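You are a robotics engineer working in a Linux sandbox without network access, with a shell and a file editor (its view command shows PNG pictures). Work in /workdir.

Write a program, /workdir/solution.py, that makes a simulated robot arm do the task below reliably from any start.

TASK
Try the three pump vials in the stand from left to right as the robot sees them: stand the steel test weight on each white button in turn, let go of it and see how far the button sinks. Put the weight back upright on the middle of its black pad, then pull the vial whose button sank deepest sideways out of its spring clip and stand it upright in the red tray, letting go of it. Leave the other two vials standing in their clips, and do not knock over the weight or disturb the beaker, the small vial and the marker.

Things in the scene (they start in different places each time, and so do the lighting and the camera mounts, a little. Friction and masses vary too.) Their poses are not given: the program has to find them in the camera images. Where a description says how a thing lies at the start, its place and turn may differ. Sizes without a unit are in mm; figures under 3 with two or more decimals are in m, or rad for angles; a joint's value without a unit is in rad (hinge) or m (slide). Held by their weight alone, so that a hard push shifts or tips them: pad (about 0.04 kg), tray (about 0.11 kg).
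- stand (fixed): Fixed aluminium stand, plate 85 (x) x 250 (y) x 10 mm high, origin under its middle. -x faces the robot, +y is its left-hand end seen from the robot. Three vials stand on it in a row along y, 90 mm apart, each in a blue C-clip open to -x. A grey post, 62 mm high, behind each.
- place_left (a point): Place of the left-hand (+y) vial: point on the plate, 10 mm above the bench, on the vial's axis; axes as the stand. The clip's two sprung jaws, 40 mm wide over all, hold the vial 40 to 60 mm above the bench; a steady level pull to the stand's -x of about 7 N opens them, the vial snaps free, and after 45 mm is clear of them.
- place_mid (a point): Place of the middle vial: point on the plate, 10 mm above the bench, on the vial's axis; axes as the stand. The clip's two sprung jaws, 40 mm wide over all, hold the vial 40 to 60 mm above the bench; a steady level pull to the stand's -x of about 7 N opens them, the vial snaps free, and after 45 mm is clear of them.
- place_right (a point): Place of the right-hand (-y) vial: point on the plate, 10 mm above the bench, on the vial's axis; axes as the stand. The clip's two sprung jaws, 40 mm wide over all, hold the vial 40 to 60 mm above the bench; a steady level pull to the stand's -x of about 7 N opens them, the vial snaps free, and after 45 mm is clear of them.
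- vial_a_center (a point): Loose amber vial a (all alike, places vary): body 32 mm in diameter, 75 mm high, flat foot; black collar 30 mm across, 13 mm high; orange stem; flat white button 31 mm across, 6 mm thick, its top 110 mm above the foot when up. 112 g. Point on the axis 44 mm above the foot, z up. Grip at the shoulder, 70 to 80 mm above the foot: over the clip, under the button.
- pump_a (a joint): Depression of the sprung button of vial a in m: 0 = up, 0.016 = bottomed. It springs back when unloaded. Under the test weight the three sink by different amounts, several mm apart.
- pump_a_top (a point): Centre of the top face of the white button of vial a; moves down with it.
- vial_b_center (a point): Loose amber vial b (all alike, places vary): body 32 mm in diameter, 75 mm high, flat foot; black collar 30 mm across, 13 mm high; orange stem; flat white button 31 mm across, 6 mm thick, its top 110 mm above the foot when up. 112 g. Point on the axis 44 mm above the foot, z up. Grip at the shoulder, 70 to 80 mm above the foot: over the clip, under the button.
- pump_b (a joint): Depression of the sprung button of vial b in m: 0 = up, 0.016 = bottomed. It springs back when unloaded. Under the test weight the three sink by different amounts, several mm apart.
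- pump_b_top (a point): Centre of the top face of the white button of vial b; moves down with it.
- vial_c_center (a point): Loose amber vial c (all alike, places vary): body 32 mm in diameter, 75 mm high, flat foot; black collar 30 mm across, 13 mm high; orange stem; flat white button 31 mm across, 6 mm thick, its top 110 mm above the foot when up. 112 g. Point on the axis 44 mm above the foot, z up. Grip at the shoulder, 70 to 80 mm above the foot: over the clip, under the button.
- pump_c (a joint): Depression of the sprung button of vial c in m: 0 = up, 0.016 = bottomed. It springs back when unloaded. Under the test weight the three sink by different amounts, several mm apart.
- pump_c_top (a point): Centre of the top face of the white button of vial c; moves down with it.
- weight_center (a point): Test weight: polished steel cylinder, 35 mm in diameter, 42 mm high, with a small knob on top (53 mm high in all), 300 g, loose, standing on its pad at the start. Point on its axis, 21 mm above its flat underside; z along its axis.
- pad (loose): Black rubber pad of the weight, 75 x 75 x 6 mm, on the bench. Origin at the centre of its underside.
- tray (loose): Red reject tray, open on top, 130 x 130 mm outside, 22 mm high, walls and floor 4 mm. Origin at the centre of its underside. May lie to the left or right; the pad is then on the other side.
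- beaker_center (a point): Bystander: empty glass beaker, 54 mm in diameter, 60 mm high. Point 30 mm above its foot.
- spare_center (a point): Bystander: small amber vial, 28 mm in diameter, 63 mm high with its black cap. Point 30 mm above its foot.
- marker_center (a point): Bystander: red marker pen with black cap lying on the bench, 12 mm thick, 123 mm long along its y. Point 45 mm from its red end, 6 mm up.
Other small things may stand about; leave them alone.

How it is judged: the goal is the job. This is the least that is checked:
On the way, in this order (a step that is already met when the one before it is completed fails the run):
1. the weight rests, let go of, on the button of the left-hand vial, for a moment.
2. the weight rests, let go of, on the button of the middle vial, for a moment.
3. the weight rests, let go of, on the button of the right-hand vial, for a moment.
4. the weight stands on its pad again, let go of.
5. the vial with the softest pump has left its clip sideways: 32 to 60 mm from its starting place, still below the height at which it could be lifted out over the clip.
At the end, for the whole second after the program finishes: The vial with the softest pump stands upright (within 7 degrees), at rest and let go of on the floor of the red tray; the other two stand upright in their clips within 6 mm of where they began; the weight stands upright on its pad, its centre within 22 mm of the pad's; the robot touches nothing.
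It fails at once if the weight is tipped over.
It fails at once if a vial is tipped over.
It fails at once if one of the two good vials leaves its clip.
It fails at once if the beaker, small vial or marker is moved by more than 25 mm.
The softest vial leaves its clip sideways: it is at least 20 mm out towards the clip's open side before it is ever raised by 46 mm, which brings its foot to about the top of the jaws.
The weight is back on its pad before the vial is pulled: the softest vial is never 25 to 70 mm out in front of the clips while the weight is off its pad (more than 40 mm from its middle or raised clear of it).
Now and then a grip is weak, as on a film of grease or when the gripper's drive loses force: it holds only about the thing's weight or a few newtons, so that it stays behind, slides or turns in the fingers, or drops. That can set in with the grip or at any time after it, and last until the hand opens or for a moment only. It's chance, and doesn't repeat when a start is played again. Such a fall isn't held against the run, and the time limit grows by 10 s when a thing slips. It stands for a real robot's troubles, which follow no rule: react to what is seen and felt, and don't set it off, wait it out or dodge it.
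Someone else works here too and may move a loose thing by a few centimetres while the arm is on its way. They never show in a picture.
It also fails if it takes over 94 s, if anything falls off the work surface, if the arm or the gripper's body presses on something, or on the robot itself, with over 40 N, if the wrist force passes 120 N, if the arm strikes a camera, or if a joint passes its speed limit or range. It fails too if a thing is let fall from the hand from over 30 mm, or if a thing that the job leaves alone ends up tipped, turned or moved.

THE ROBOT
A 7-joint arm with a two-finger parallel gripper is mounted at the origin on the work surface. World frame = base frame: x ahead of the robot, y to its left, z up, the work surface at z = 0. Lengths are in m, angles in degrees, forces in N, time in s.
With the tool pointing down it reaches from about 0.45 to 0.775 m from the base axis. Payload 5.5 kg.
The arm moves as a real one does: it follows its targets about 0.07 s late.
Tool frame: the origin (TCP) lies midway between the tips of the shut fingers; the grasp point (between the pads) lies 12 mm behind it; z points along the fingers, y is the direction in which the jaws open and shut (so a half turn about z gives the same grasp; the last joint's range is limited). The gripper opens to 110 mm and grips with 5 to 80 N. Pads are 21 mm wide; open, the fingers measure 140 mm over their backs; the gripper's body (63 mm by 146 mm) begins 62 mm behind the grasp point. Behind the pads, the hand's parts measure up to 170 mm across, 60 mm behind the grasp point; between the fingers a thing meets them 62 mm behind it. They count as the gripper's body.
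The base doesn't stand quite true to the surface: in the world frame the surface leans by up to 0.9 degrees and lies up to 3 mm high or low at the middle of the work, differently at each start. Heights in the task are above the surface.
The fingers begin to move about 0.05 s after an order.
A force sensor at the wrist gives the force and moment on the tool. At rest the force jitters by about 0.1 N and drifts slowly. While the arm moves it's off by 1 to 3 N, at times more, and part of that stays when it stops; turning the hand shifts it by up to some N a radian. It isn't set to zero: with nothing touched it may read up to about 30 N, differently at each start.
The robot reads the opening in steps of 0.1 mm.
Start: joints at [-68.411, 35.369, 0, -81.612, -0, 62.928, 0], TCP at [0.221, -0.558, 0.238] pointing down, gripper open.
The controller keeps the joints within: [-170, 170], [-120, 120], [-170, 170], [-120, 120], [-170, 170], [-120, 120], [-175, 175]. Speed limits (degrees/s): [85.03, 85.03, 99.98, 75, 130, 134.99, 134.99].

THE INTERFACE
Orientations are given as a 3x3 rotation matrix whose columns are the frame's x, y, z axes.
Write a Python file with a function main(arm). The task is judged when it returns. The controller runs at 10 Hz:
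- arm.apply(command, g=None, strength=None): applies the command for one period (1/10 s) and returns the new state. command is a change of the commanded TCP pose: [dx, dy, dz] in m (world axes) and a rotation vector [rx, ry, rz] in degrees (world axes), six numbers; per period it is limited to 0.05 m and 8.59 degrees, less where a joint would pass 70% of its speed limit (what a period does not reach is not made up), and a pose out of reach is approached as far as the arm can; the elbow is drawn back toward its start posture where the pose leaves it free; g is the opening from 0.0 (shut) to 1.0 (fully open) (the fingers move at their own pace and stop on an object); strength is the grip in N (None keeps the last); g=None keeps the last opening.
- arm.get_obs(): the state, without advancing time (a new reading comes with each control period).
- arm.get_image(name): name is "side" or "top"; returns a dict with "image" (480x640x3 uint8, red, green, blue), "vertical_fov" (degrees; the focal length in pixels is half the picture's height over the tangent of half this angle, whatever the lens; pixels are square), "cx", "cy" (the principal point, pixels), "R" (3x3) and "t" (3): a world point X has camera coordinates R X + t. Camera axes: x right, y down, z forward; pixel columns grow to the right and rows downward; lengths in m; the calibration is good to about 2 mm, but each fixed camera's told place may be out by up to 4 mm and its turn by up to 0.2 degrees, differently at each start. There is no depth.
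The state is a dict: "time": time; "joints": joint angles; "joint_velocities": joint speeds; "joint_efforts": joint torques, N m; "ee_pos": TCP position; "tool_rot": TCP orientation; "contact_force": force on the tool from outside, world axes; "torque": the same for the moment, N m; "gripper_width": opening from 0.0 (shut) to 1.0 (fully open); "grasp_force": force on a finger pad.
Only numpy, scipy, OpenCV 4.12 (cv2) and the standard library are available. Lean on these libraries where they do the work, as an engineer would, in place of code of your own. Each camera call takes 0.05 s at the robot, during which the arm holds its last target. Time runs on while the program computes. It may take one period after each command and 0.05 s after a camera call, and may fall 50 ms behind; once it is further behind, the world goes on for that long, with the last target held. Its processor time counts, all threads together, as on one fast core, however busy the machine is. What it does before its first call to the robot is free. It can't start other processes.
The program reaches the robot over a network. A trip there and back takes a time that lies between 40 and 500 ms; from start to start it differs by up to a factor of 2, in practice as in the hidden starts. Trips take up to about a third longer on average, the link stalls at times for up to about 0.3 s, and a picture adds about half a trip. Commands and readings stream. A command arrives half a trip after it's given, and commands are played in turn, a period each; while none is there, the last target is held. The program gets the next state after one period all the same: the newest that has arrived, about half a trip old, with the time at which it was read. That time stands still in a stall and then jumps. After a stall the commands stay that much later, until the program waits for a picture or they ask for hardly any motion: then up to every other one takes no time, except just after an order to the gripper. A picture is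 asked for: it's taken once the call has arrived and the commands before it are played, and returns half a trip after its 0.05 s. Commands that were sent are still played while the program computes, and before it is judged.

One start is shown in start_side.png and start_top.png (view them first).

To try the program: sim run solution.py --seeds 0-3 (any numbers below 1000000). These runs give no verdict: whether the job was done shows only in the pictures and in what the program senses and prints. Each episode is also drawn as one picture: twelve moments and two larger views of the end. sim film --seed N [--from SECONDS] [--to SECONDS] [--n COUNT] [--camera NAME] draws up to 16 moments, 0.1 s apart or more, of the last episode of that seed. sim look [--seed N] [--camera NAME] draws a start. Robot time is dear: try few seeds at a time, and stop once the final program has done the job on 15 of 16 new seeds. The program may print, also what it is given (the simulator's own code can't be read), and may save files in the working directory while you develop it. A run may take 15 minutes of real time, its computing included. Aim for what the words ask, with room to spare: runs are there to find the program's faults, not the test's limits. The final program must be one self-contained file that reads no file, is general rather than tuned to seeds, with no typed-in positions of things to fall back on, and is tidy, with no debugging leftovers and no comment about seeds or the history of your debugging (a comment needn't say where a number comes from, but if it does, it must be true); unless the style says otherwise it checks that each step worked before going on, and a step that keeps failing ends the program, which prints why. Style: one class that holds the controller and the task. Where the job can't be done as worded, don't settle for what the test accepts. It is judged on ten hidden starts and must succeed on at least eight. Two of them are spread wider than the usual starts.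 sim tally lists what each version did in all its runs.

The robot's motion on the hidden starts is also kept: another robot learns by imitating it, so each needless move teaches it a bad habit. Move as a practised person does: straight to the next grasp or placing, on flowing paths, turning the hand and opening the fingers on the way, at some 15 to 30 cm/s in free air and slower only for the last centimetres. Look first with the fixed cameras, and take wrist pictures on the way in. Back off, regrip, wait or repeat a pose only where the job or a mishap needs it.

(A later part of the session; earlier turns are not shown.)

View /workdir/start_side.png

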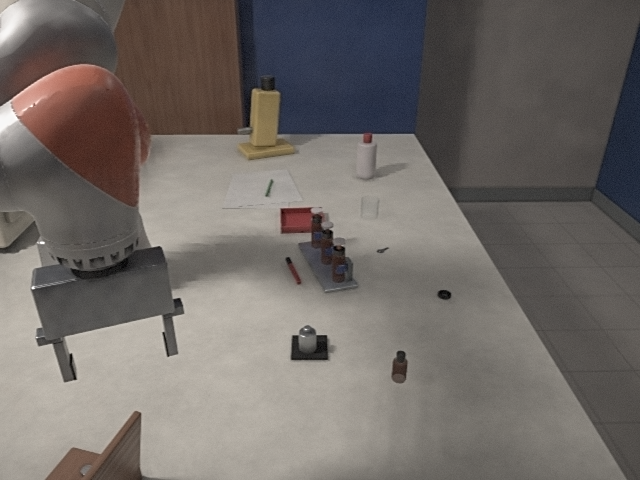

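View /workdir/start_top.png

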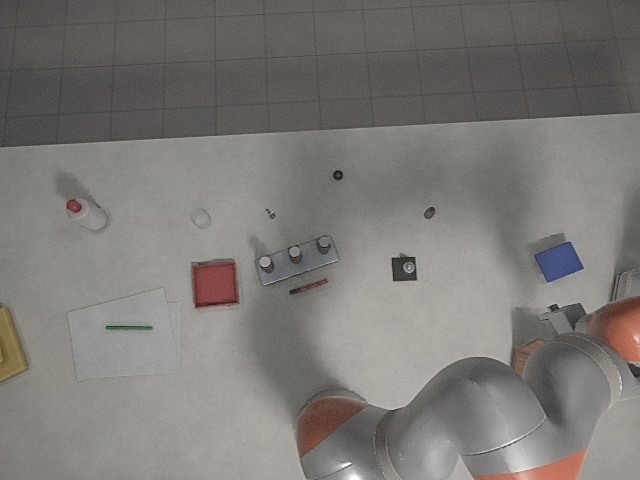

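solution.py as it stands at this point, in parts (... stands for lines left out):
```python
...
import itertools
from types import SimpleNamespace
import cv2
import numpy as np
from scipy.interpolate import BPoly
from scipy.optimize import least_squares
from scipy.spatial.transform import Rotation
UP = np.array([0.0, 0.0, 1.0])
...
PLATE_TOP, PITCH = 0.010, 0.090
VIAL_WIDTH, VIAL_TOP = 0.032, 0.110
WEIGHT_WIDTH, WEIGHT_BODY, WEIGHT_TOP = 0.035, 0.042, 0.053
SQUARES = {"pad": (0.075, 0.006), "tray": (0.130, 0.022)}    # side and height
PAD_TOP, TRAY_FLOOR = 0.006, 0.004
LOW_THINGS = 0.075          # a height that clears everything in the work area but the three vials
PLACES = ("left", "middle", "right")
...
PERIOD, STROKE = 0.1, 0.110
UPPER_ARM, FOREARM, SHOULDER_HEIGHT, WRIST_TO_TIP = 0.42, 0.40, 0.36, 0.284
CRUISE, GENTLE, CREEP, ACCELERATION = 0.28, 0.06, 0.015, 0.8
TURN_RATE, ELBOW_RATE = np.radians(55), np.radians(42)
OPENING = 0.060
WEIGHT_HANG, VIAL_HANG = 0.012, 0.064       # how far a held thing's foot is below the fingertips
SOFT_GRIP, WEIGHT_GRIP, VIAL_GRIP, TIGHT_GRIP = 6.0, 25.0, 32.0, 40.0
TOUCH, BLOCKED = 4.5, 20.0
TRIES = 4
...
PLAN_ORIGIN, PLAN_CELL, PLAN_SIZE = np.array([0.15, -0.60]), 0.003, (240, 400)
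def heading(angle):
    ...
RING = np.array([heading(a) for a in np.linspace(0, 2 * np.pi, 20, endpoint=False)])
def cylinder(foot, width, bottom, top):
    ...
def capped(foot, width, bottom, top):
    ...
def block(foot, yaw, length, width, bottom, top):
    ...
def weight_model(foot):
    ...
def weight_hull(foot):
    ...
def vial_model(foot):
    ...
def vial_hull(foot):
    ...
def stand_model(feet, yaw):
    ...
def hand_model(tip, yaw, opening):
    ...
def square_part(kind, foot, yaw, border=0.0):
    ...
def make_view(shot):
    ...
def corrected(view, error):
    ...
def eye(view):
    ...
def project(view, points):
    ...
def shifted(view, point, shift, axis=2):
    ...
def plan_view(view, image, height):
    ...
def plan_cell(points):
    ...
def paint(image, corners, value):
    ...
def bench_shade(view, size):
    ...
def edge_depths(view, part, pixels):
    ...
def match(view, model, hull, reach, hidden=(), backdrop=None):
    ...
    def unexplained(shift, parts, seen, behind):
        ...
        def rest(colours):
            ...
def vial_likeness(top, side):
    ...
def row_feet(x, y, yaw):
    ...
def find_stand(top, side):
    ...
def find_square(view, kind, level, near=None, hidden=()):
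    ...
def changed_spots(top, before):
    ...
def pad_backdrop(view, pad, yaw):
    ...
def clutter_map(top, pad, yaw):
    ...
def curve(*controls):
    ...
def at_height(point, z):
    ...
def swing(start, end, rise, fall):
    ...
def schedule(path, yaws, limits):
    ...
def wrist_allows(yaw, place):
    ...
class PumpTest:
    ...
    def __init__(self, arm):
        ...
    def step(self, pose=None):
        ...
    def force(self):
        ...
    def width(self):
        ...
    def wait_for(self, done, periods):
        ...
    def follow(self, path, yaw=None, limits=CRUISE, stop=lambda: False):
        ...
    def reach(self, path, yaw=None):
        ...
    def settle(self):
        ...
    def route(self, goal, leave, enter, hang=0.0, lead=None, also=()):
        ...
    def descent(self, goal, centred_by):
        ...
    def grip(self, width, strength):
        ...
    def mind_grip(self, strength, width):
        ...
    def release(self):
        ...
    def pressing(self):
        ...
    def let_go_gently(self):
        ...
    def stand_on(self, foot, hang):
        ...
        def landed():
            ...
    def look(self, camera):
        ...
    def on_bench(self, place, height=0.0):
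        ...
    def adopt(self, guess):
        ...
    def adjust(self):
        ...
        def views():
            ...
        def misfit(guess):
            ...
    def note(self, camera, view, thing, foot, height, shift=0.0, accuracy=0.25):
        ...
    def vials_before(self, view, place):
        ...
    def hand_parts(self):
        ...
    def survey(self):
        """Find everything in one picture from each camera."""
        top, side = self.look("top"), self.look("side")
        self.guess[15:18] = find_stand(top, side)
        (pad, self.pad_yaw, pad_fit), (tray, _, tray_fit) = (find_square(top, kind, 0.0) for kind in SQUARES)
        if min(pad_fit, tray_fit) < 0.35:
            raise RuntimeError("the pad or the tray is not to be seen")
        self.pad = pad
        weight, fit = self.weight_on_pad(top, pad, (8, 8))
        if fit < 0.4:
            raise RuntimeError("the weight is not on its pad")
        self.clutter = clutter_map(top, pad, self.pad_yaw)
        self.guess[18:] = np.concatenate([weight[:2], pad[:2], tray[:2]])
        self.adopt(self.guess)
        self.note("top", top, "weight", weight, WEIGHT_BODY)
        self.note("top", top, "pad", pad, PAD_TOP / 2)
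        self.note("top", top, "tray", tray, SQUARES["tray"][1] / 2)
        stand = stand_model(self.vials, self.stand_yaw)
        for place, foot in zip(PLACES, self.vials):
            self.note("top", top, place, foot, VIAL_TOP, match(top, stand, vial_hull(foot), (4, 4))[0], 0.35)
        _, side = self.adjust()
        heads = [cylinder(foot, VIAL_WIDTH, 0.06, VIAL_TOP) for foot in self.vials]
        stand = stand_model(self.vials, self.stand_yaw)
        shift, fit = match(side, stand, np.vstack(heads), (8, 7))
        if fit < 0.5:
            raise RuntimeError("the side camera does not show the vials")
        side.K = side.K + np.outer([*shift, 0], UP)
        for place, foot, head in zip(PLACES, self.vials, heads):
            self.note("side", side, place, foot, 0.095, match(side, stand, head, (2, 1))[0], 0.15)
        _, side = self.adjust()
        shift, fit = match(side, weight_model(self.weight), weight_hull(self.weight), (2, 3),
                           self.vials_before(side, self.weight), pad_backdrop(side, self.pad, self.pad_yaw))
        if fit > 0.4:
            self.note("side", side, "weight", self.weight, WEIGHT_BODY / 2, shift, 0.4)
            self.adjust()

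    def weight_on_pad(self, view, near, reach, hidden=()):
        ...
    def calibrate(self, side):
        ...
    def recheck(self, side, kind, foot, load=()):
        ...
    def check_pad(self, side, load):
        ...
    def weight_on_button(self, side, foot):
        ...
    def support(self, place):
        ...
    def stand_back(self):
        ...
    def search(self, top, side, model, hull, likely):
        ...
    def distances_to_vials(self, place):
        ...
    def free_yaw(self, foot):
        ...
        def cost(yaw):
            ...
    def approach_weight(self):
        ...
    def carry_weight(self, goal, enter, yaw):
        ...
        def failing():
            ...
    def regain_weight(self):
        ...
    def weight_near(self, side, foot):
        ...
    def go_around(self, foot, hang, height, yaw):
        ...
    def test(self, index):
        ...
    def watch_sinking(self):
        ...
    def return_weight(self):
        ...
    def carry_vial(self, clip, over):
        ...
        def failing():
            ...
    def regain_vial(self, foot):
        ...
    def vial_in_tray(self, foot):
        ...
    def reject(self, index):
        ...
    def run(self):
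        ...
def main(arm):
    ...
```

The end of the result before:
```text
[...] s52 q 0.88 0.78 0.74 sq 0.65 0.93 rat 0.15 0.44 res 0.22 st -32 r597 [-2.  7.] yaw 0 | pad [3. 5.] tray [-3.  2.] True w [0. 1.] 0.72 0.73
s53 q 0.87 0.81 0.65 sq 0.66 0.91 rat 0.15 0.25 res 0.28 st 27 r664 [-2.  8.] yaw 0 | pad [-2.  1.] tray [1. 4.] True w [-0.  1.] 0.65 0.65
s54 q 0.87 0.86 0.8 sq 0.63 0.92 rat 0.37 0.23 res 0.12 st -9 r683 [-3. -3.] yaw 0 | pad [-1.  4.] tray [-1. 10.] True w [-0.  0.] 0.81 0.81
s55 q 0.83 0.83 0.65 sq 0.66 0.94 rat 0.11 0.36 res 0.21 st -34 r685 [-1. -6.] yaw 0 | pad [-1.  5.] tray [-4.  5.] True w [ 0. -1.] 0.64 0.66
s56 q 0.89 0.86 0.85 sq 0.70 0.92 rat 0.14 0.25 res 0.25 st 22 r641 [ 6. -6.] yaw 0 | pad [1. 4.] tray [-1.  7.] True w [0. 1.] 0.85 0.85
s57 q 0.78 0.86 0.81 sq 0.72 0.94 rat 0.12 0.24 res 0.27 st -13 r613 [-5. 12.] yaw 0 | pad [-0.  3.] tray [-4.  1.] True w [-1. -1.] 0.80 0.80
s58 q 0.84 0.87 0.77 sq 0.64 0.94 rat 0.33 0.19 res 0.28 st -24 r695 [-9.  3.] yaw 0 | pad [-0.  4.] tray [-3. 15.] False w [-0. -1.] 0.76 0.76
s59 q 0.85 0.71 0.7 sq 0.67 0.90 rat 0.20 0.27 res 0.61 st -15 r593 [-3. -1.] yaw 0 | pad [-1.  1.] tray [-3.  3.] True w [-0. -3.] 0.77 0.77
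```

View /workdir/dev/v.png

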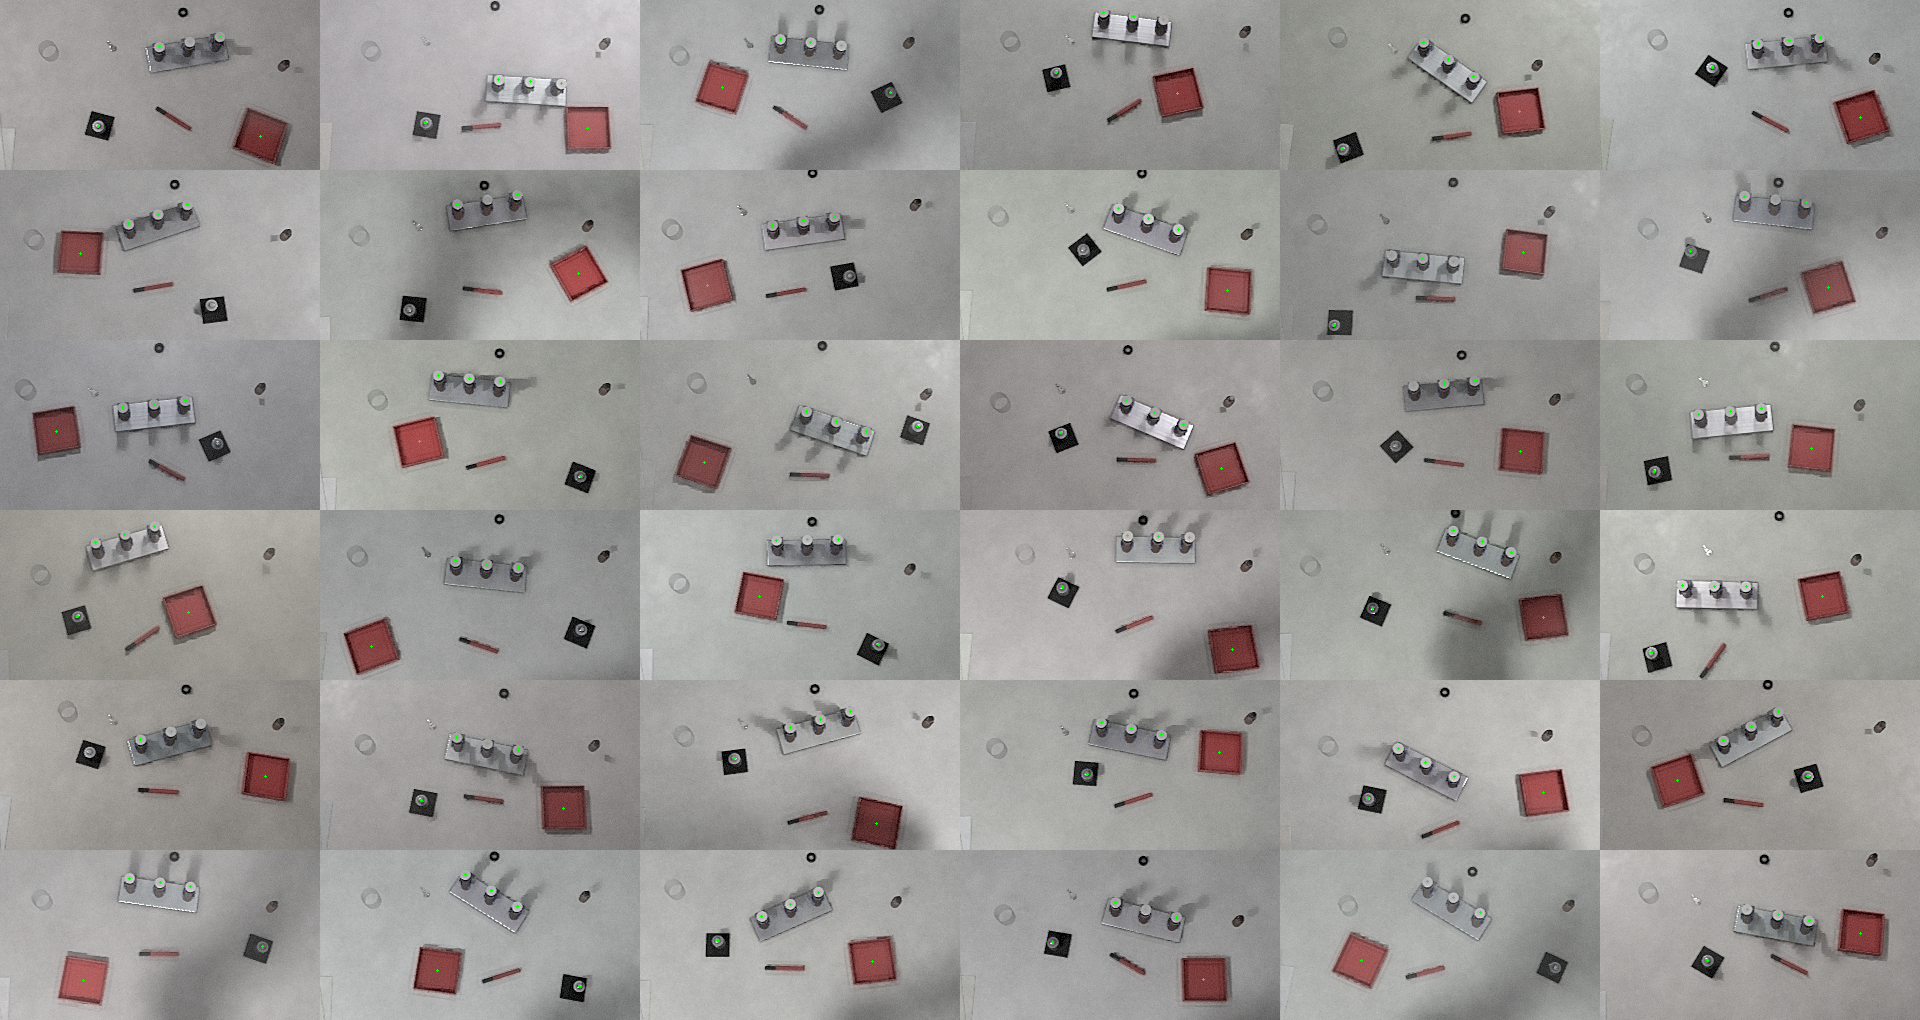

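```bash
cd /workdir; cat > dev/t8.py <<'E'
import sys,pickle,glob,time; sys.path.insert(0,'.')
import solution as S
from solution import *
np.set_printoptions(precision=2,suppress=True,linewidth=220)
om=S.match
def m(*a,**k):
    r=om(*a,**k); print('   ',r[0],'%.2f'%r[1],end=';'); return r
S.match=m
class A:
    def __init__(s,d): s.d=d
    def get_obs(s): return s.d['obs']
    def get_image(s,n): return s.d[n][0]
T=[]
for sd in sys.argv[1:]:
    p=PumpTest(A(pickle.load(open('dev/caps/s%s.pkl'%sd,'rb')))); print(sd); p.survey(); print('\n',p.guess[:15]*1e3)
    side=corrected(p.first['side'],p.camera_error['side'])
    im=cv2.resize(np.clip(side.image*1.2,0,255).astype('u1'),None,fx=6,fy=6,interpolation=cv2.INTER_CUBIC)
    for part in weight_model(p.weight)[3:]+[square_part('pad',p.pad,p.pad_yaw)]+[q for f in p.vials for q in vial_model(f)[2::3]]:
        for c in cv2.convexHull(((project(side,part)+.5)*6).astype(np.int32))[:,0]: cv2.circle(im,tuple(c),1,(0,255,0),-1)
    u=(project(side,p.vials[1]+.06*UP)*6).astype(int); T.append(im[u[1]-400:u[1]+350,u[0]-560:u[0]+300])
cv2.imwrite('dev/v.png',np.vstack([np.hstack(T[i:i+2]) for i in range(0,4,2)])[:,:,::-1])
E
python3 dev/t8.py 48 24 50 44
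```

View /workdir/dev/v.png

```text
48
    [0.13 1.17] 0.92;    [0. 0.] 0.92;    [-2.11 -1.4 ] 0.82;    [-2.35 -1.3 ] 0.85;    [-2.43 -1.09] 0.82;    [-2.35  6.79] 0.60;    [0.05 0.89] 0.48;    [0.01 1.01] 0.60;    [-0.66  0.56] 0.60;    [2.33 0.31] 0.65;
 [  1.38  -1.36  -2.2   -1.59  -2.39  -0.72  -5.49   0.74   0.61  -1.91   6.71   1.45  -2.8    3.6  -13.28]
24
    [-0.07  2.1 ] 0.91;    [-0. -0.] 0.91;    [-0.74 -2.18] 0.87;    [-0.84 -1.55] 0.84;    [-0.89 -0.96] 0.84;    [1.15 3.46] 0.86;    [ 0.08 -0.48] 0.87;    [-0.13 -0.19] 0.85;    [0.15 0.49] 0.86;    [-0.21  3.76] 0.61;
 [-0.21 -2.69  1.11 -3.09  0.23 -0.4  -2.09  0.23 -1.87  0.55  2.71 -2.02 -0.56 20.86  3.99]
50
    [ 1.7  -0.17] 0.90;    [-0. -0.] 0.90;    [ 0.31 -1.  ] 0.84;    [-0.01 -1.13] 0.88;    [-0.13 -1.37] 0.89;    [1.38 2.23] 0.85;    [ 0.25 -0.19] 0.84;    [-0.28 -0.25] 0.87;    [-0.17  0.21] 0.88;    [ 0.1 -1.3] 0.80;
 [-0.49 -0.06 -0.86 -0.32  0.53  0.97 -0.66  0.79  0.72  0.4   1.84  0.64 -1.55 -3.65  3.71]
44
    [ 3.04 -2.6 ] 0.78;    [0.01 0.  ] 0.79;    [-2.36 -1.18] 0.78;    [-2.52 -0.3 ] 0.84;    [-2.6   0.66] 0.84;    [-1.65  1.37] 0.83;    [0.22 0.27] 0.91;    [-0.13 -0.19] 0.93;    [-0.24 -0.64] 0.90;    [-0.04  1.74] 0.19;
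 [  0.61   0.18  -0.     0.24  -0.78   0.28  -1.5   -0.66   0.09  -0.83   0.93   0.78  -0.67  -1.27 -10.71]
```

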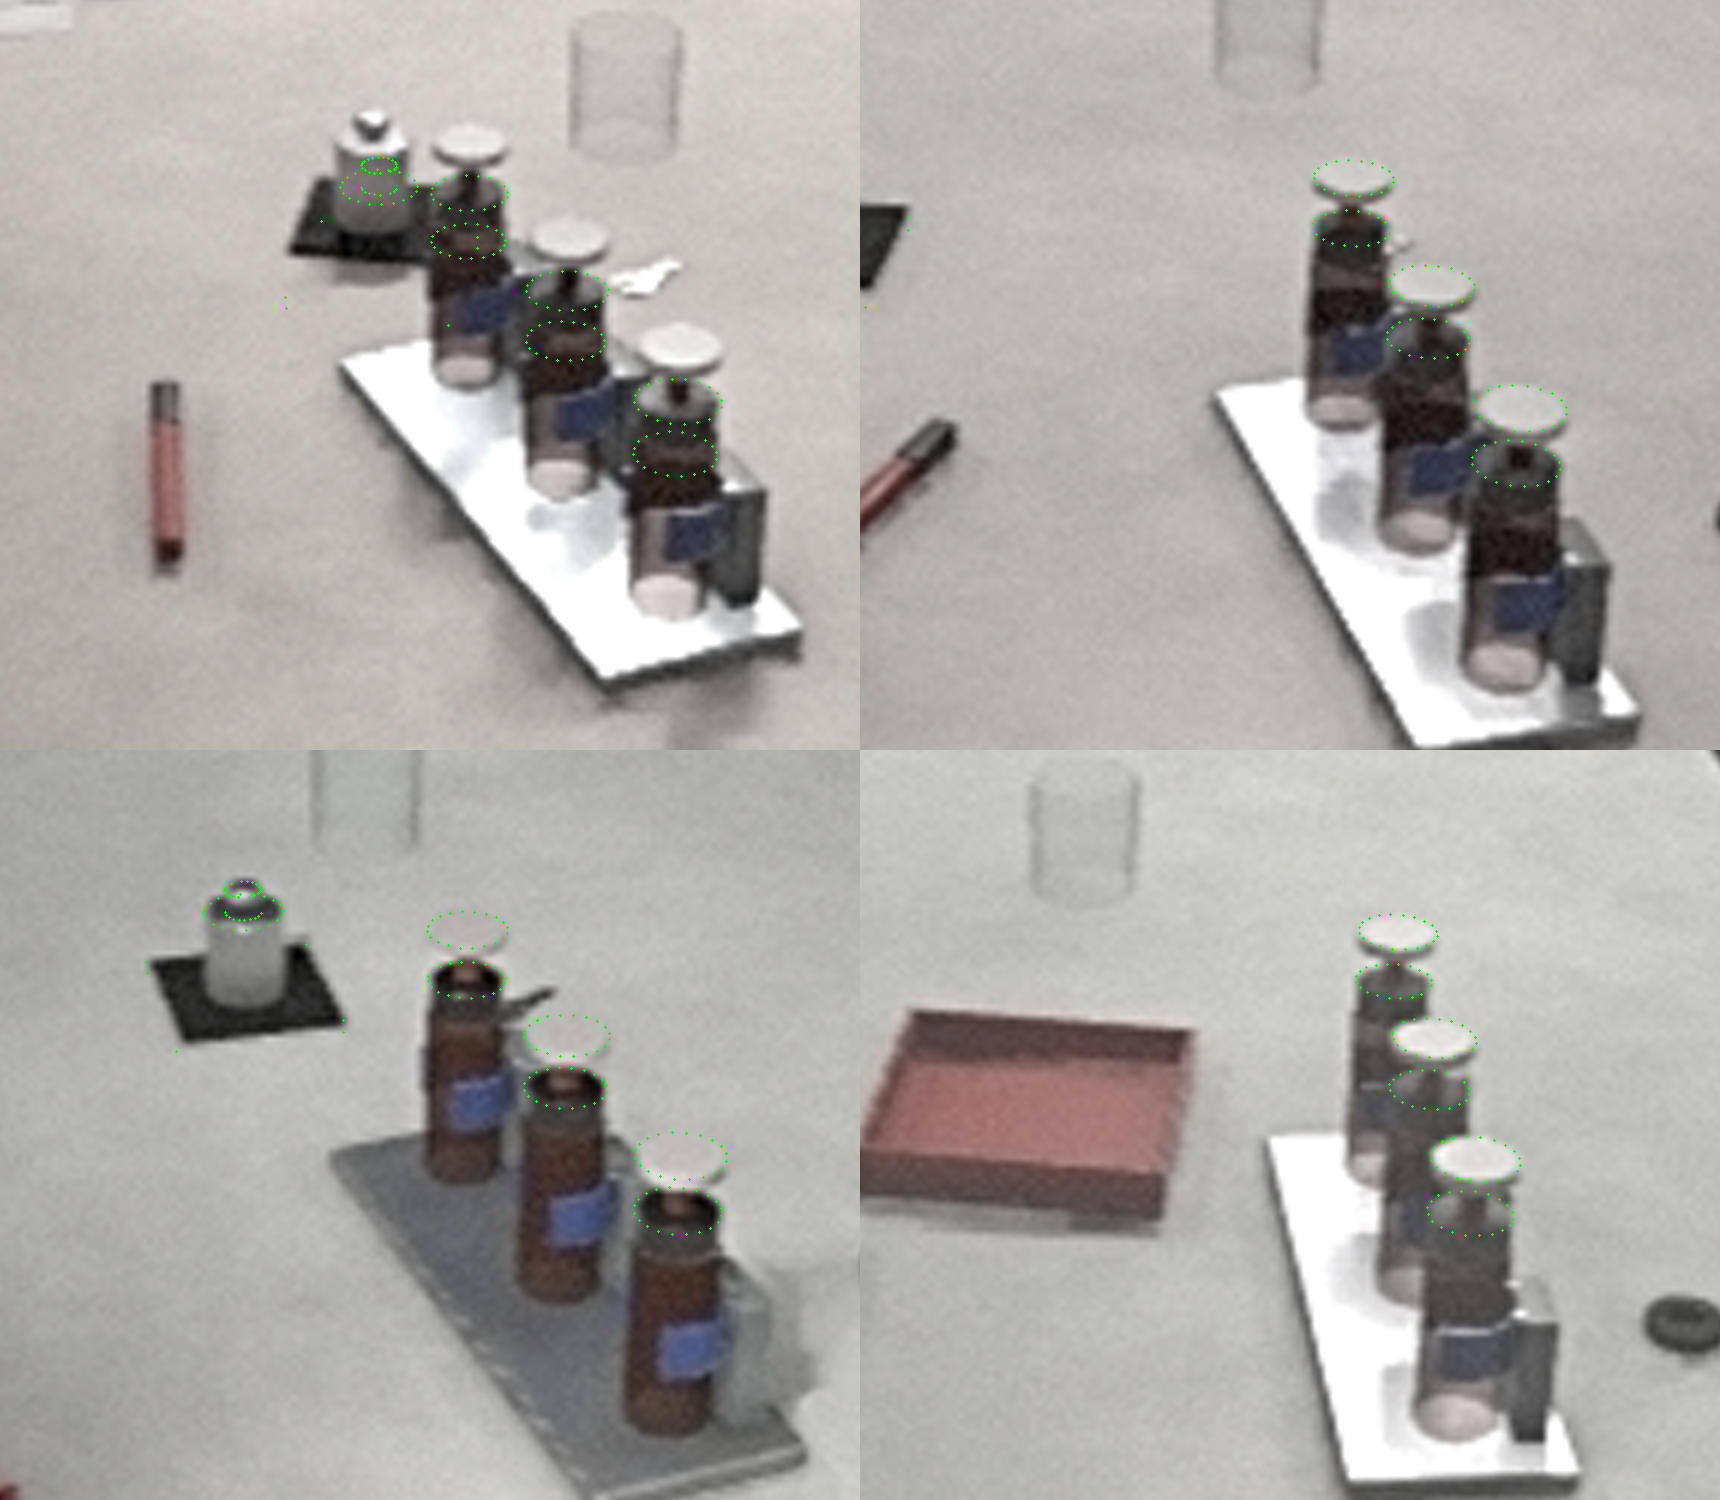

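```bash
cd /workdir; python3 - <<'E'
s=open('solution.py').read()
s=s.replace('''        shift, fit = match(side, stand, np.vstack(heads), (8, 7))
        if fit < 0.5:''','''        shift, fit = max((match(side, stand, head, (8, 6)) for head in heads), key=lambda found: found[1])
        if fit < 0.6:''')
open('solution.py','w').write(s)
E
sed -i 's/u=(project(side,p.vials\[1\]+.06\*UP)\*6).astype(int); T.append(.*/u=(project(side,p.weight+.02*UP)*6).astype(int); T.append(cv2.resize(im[u[1]-170:u[1]+170,u[0]-200:u[0]+200],None,fx=2,fy=2))/' dev/t8.py; python3 dev/t8.py 48 24 12 44
```

View /workdir/dev/v.png

```text
48
    [0.13 1.17] 0.92;    [0. 0.] 0.92;    [-2.11 -1.4 ] 0.82;    [-2.35 -1.3 ] 0.85;    [-2.43 -1.09] 0.82;    [-2.49 -0.92] 0.60;    [-2.54 -1.22] 0.72;    [-2.79 -1.89] 0.67;    [0.06 0.3 ] 0.57;    [-0.01 -0.  ] 0.70;    [-0.23 -0.67] 0.72;    [ 0.14 -0.15] 0.76;
 [ 0.83  1.01  0.04  1.33 -1.16  0.46  0.2  -0.88 -0.31 -1.37 -1.04  0.81  0.19  2.81 -7.25]
24
    [-0.07  2.1 ] 0.91;    [-0. -0.] 0.91;    [-0.74 -2.18] 0.87;    [-0.84 -1.55] 0.84;    [-0.89 -0.96] 0.84;    [1.23 2.99] 0.87;    [1.03 3.26] 0.85;    [1.34 3.95] 0.84;    [-0.  0.] 0.87;    [-0.21  0.27] 0.85;    [0.14 0.96] 0.85;    [-0.24  3.74] 0.61;
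 [-0.23 -2.72  1.17 -3.12  0.25 -0.37 -2.09  0.19 -1.88  0.56  2.69 -2.06 -0.56 20.69  3.93]
12
    [-2.98 -1.33] 0.91;    [-0.   -0.01] 0.91;    [-0.79 -1.85] 0.84;    [-0.71 -1.73] 0.86;    [-0.69 -1.62] 0.90;    [-2.94  0.05] 0.91;    [-3.23 -0.52] 0.90;    [-3.53 -0.82] 0.88;    [0. 0.] 0.91;    [-0.28 -0.57] 0.90;    [-0.59 -0.87] 0.88;    [1.55 1.32] 0.48;
 [ 1.1   0.75  1.45  1.08 -1.51 -0.02 -0.39 -1.9  -1.38 -1.5  -0.56  0.88  0.22  8.61 -5.55]
44
    [ 3.04 -2.6 ] 0.78;    [0.01 0.  ] 0.79;    [-2.36 -1.18] 0.78;    [-2.52 -0.3 ] 0.84;    [-2.6   0.66] 0.84;    [-1.43  1.65] 0.91;    [-1.77  1.18] 0.92;    [-1.88  0.73] 0.90;    [0.35 0.47] 0.91;    [ 0.01 -0.  ] 0.93;    [-0.11 -0.44] 0.90;    [-0.05  1.74] 0.19;
 [  0.61   0.18  -0.     0.24  -0.78   0.28  -1.5   -0.66   0.09  -0.83   0.93   0.78  -0.67  -1.27 -10.72]
```

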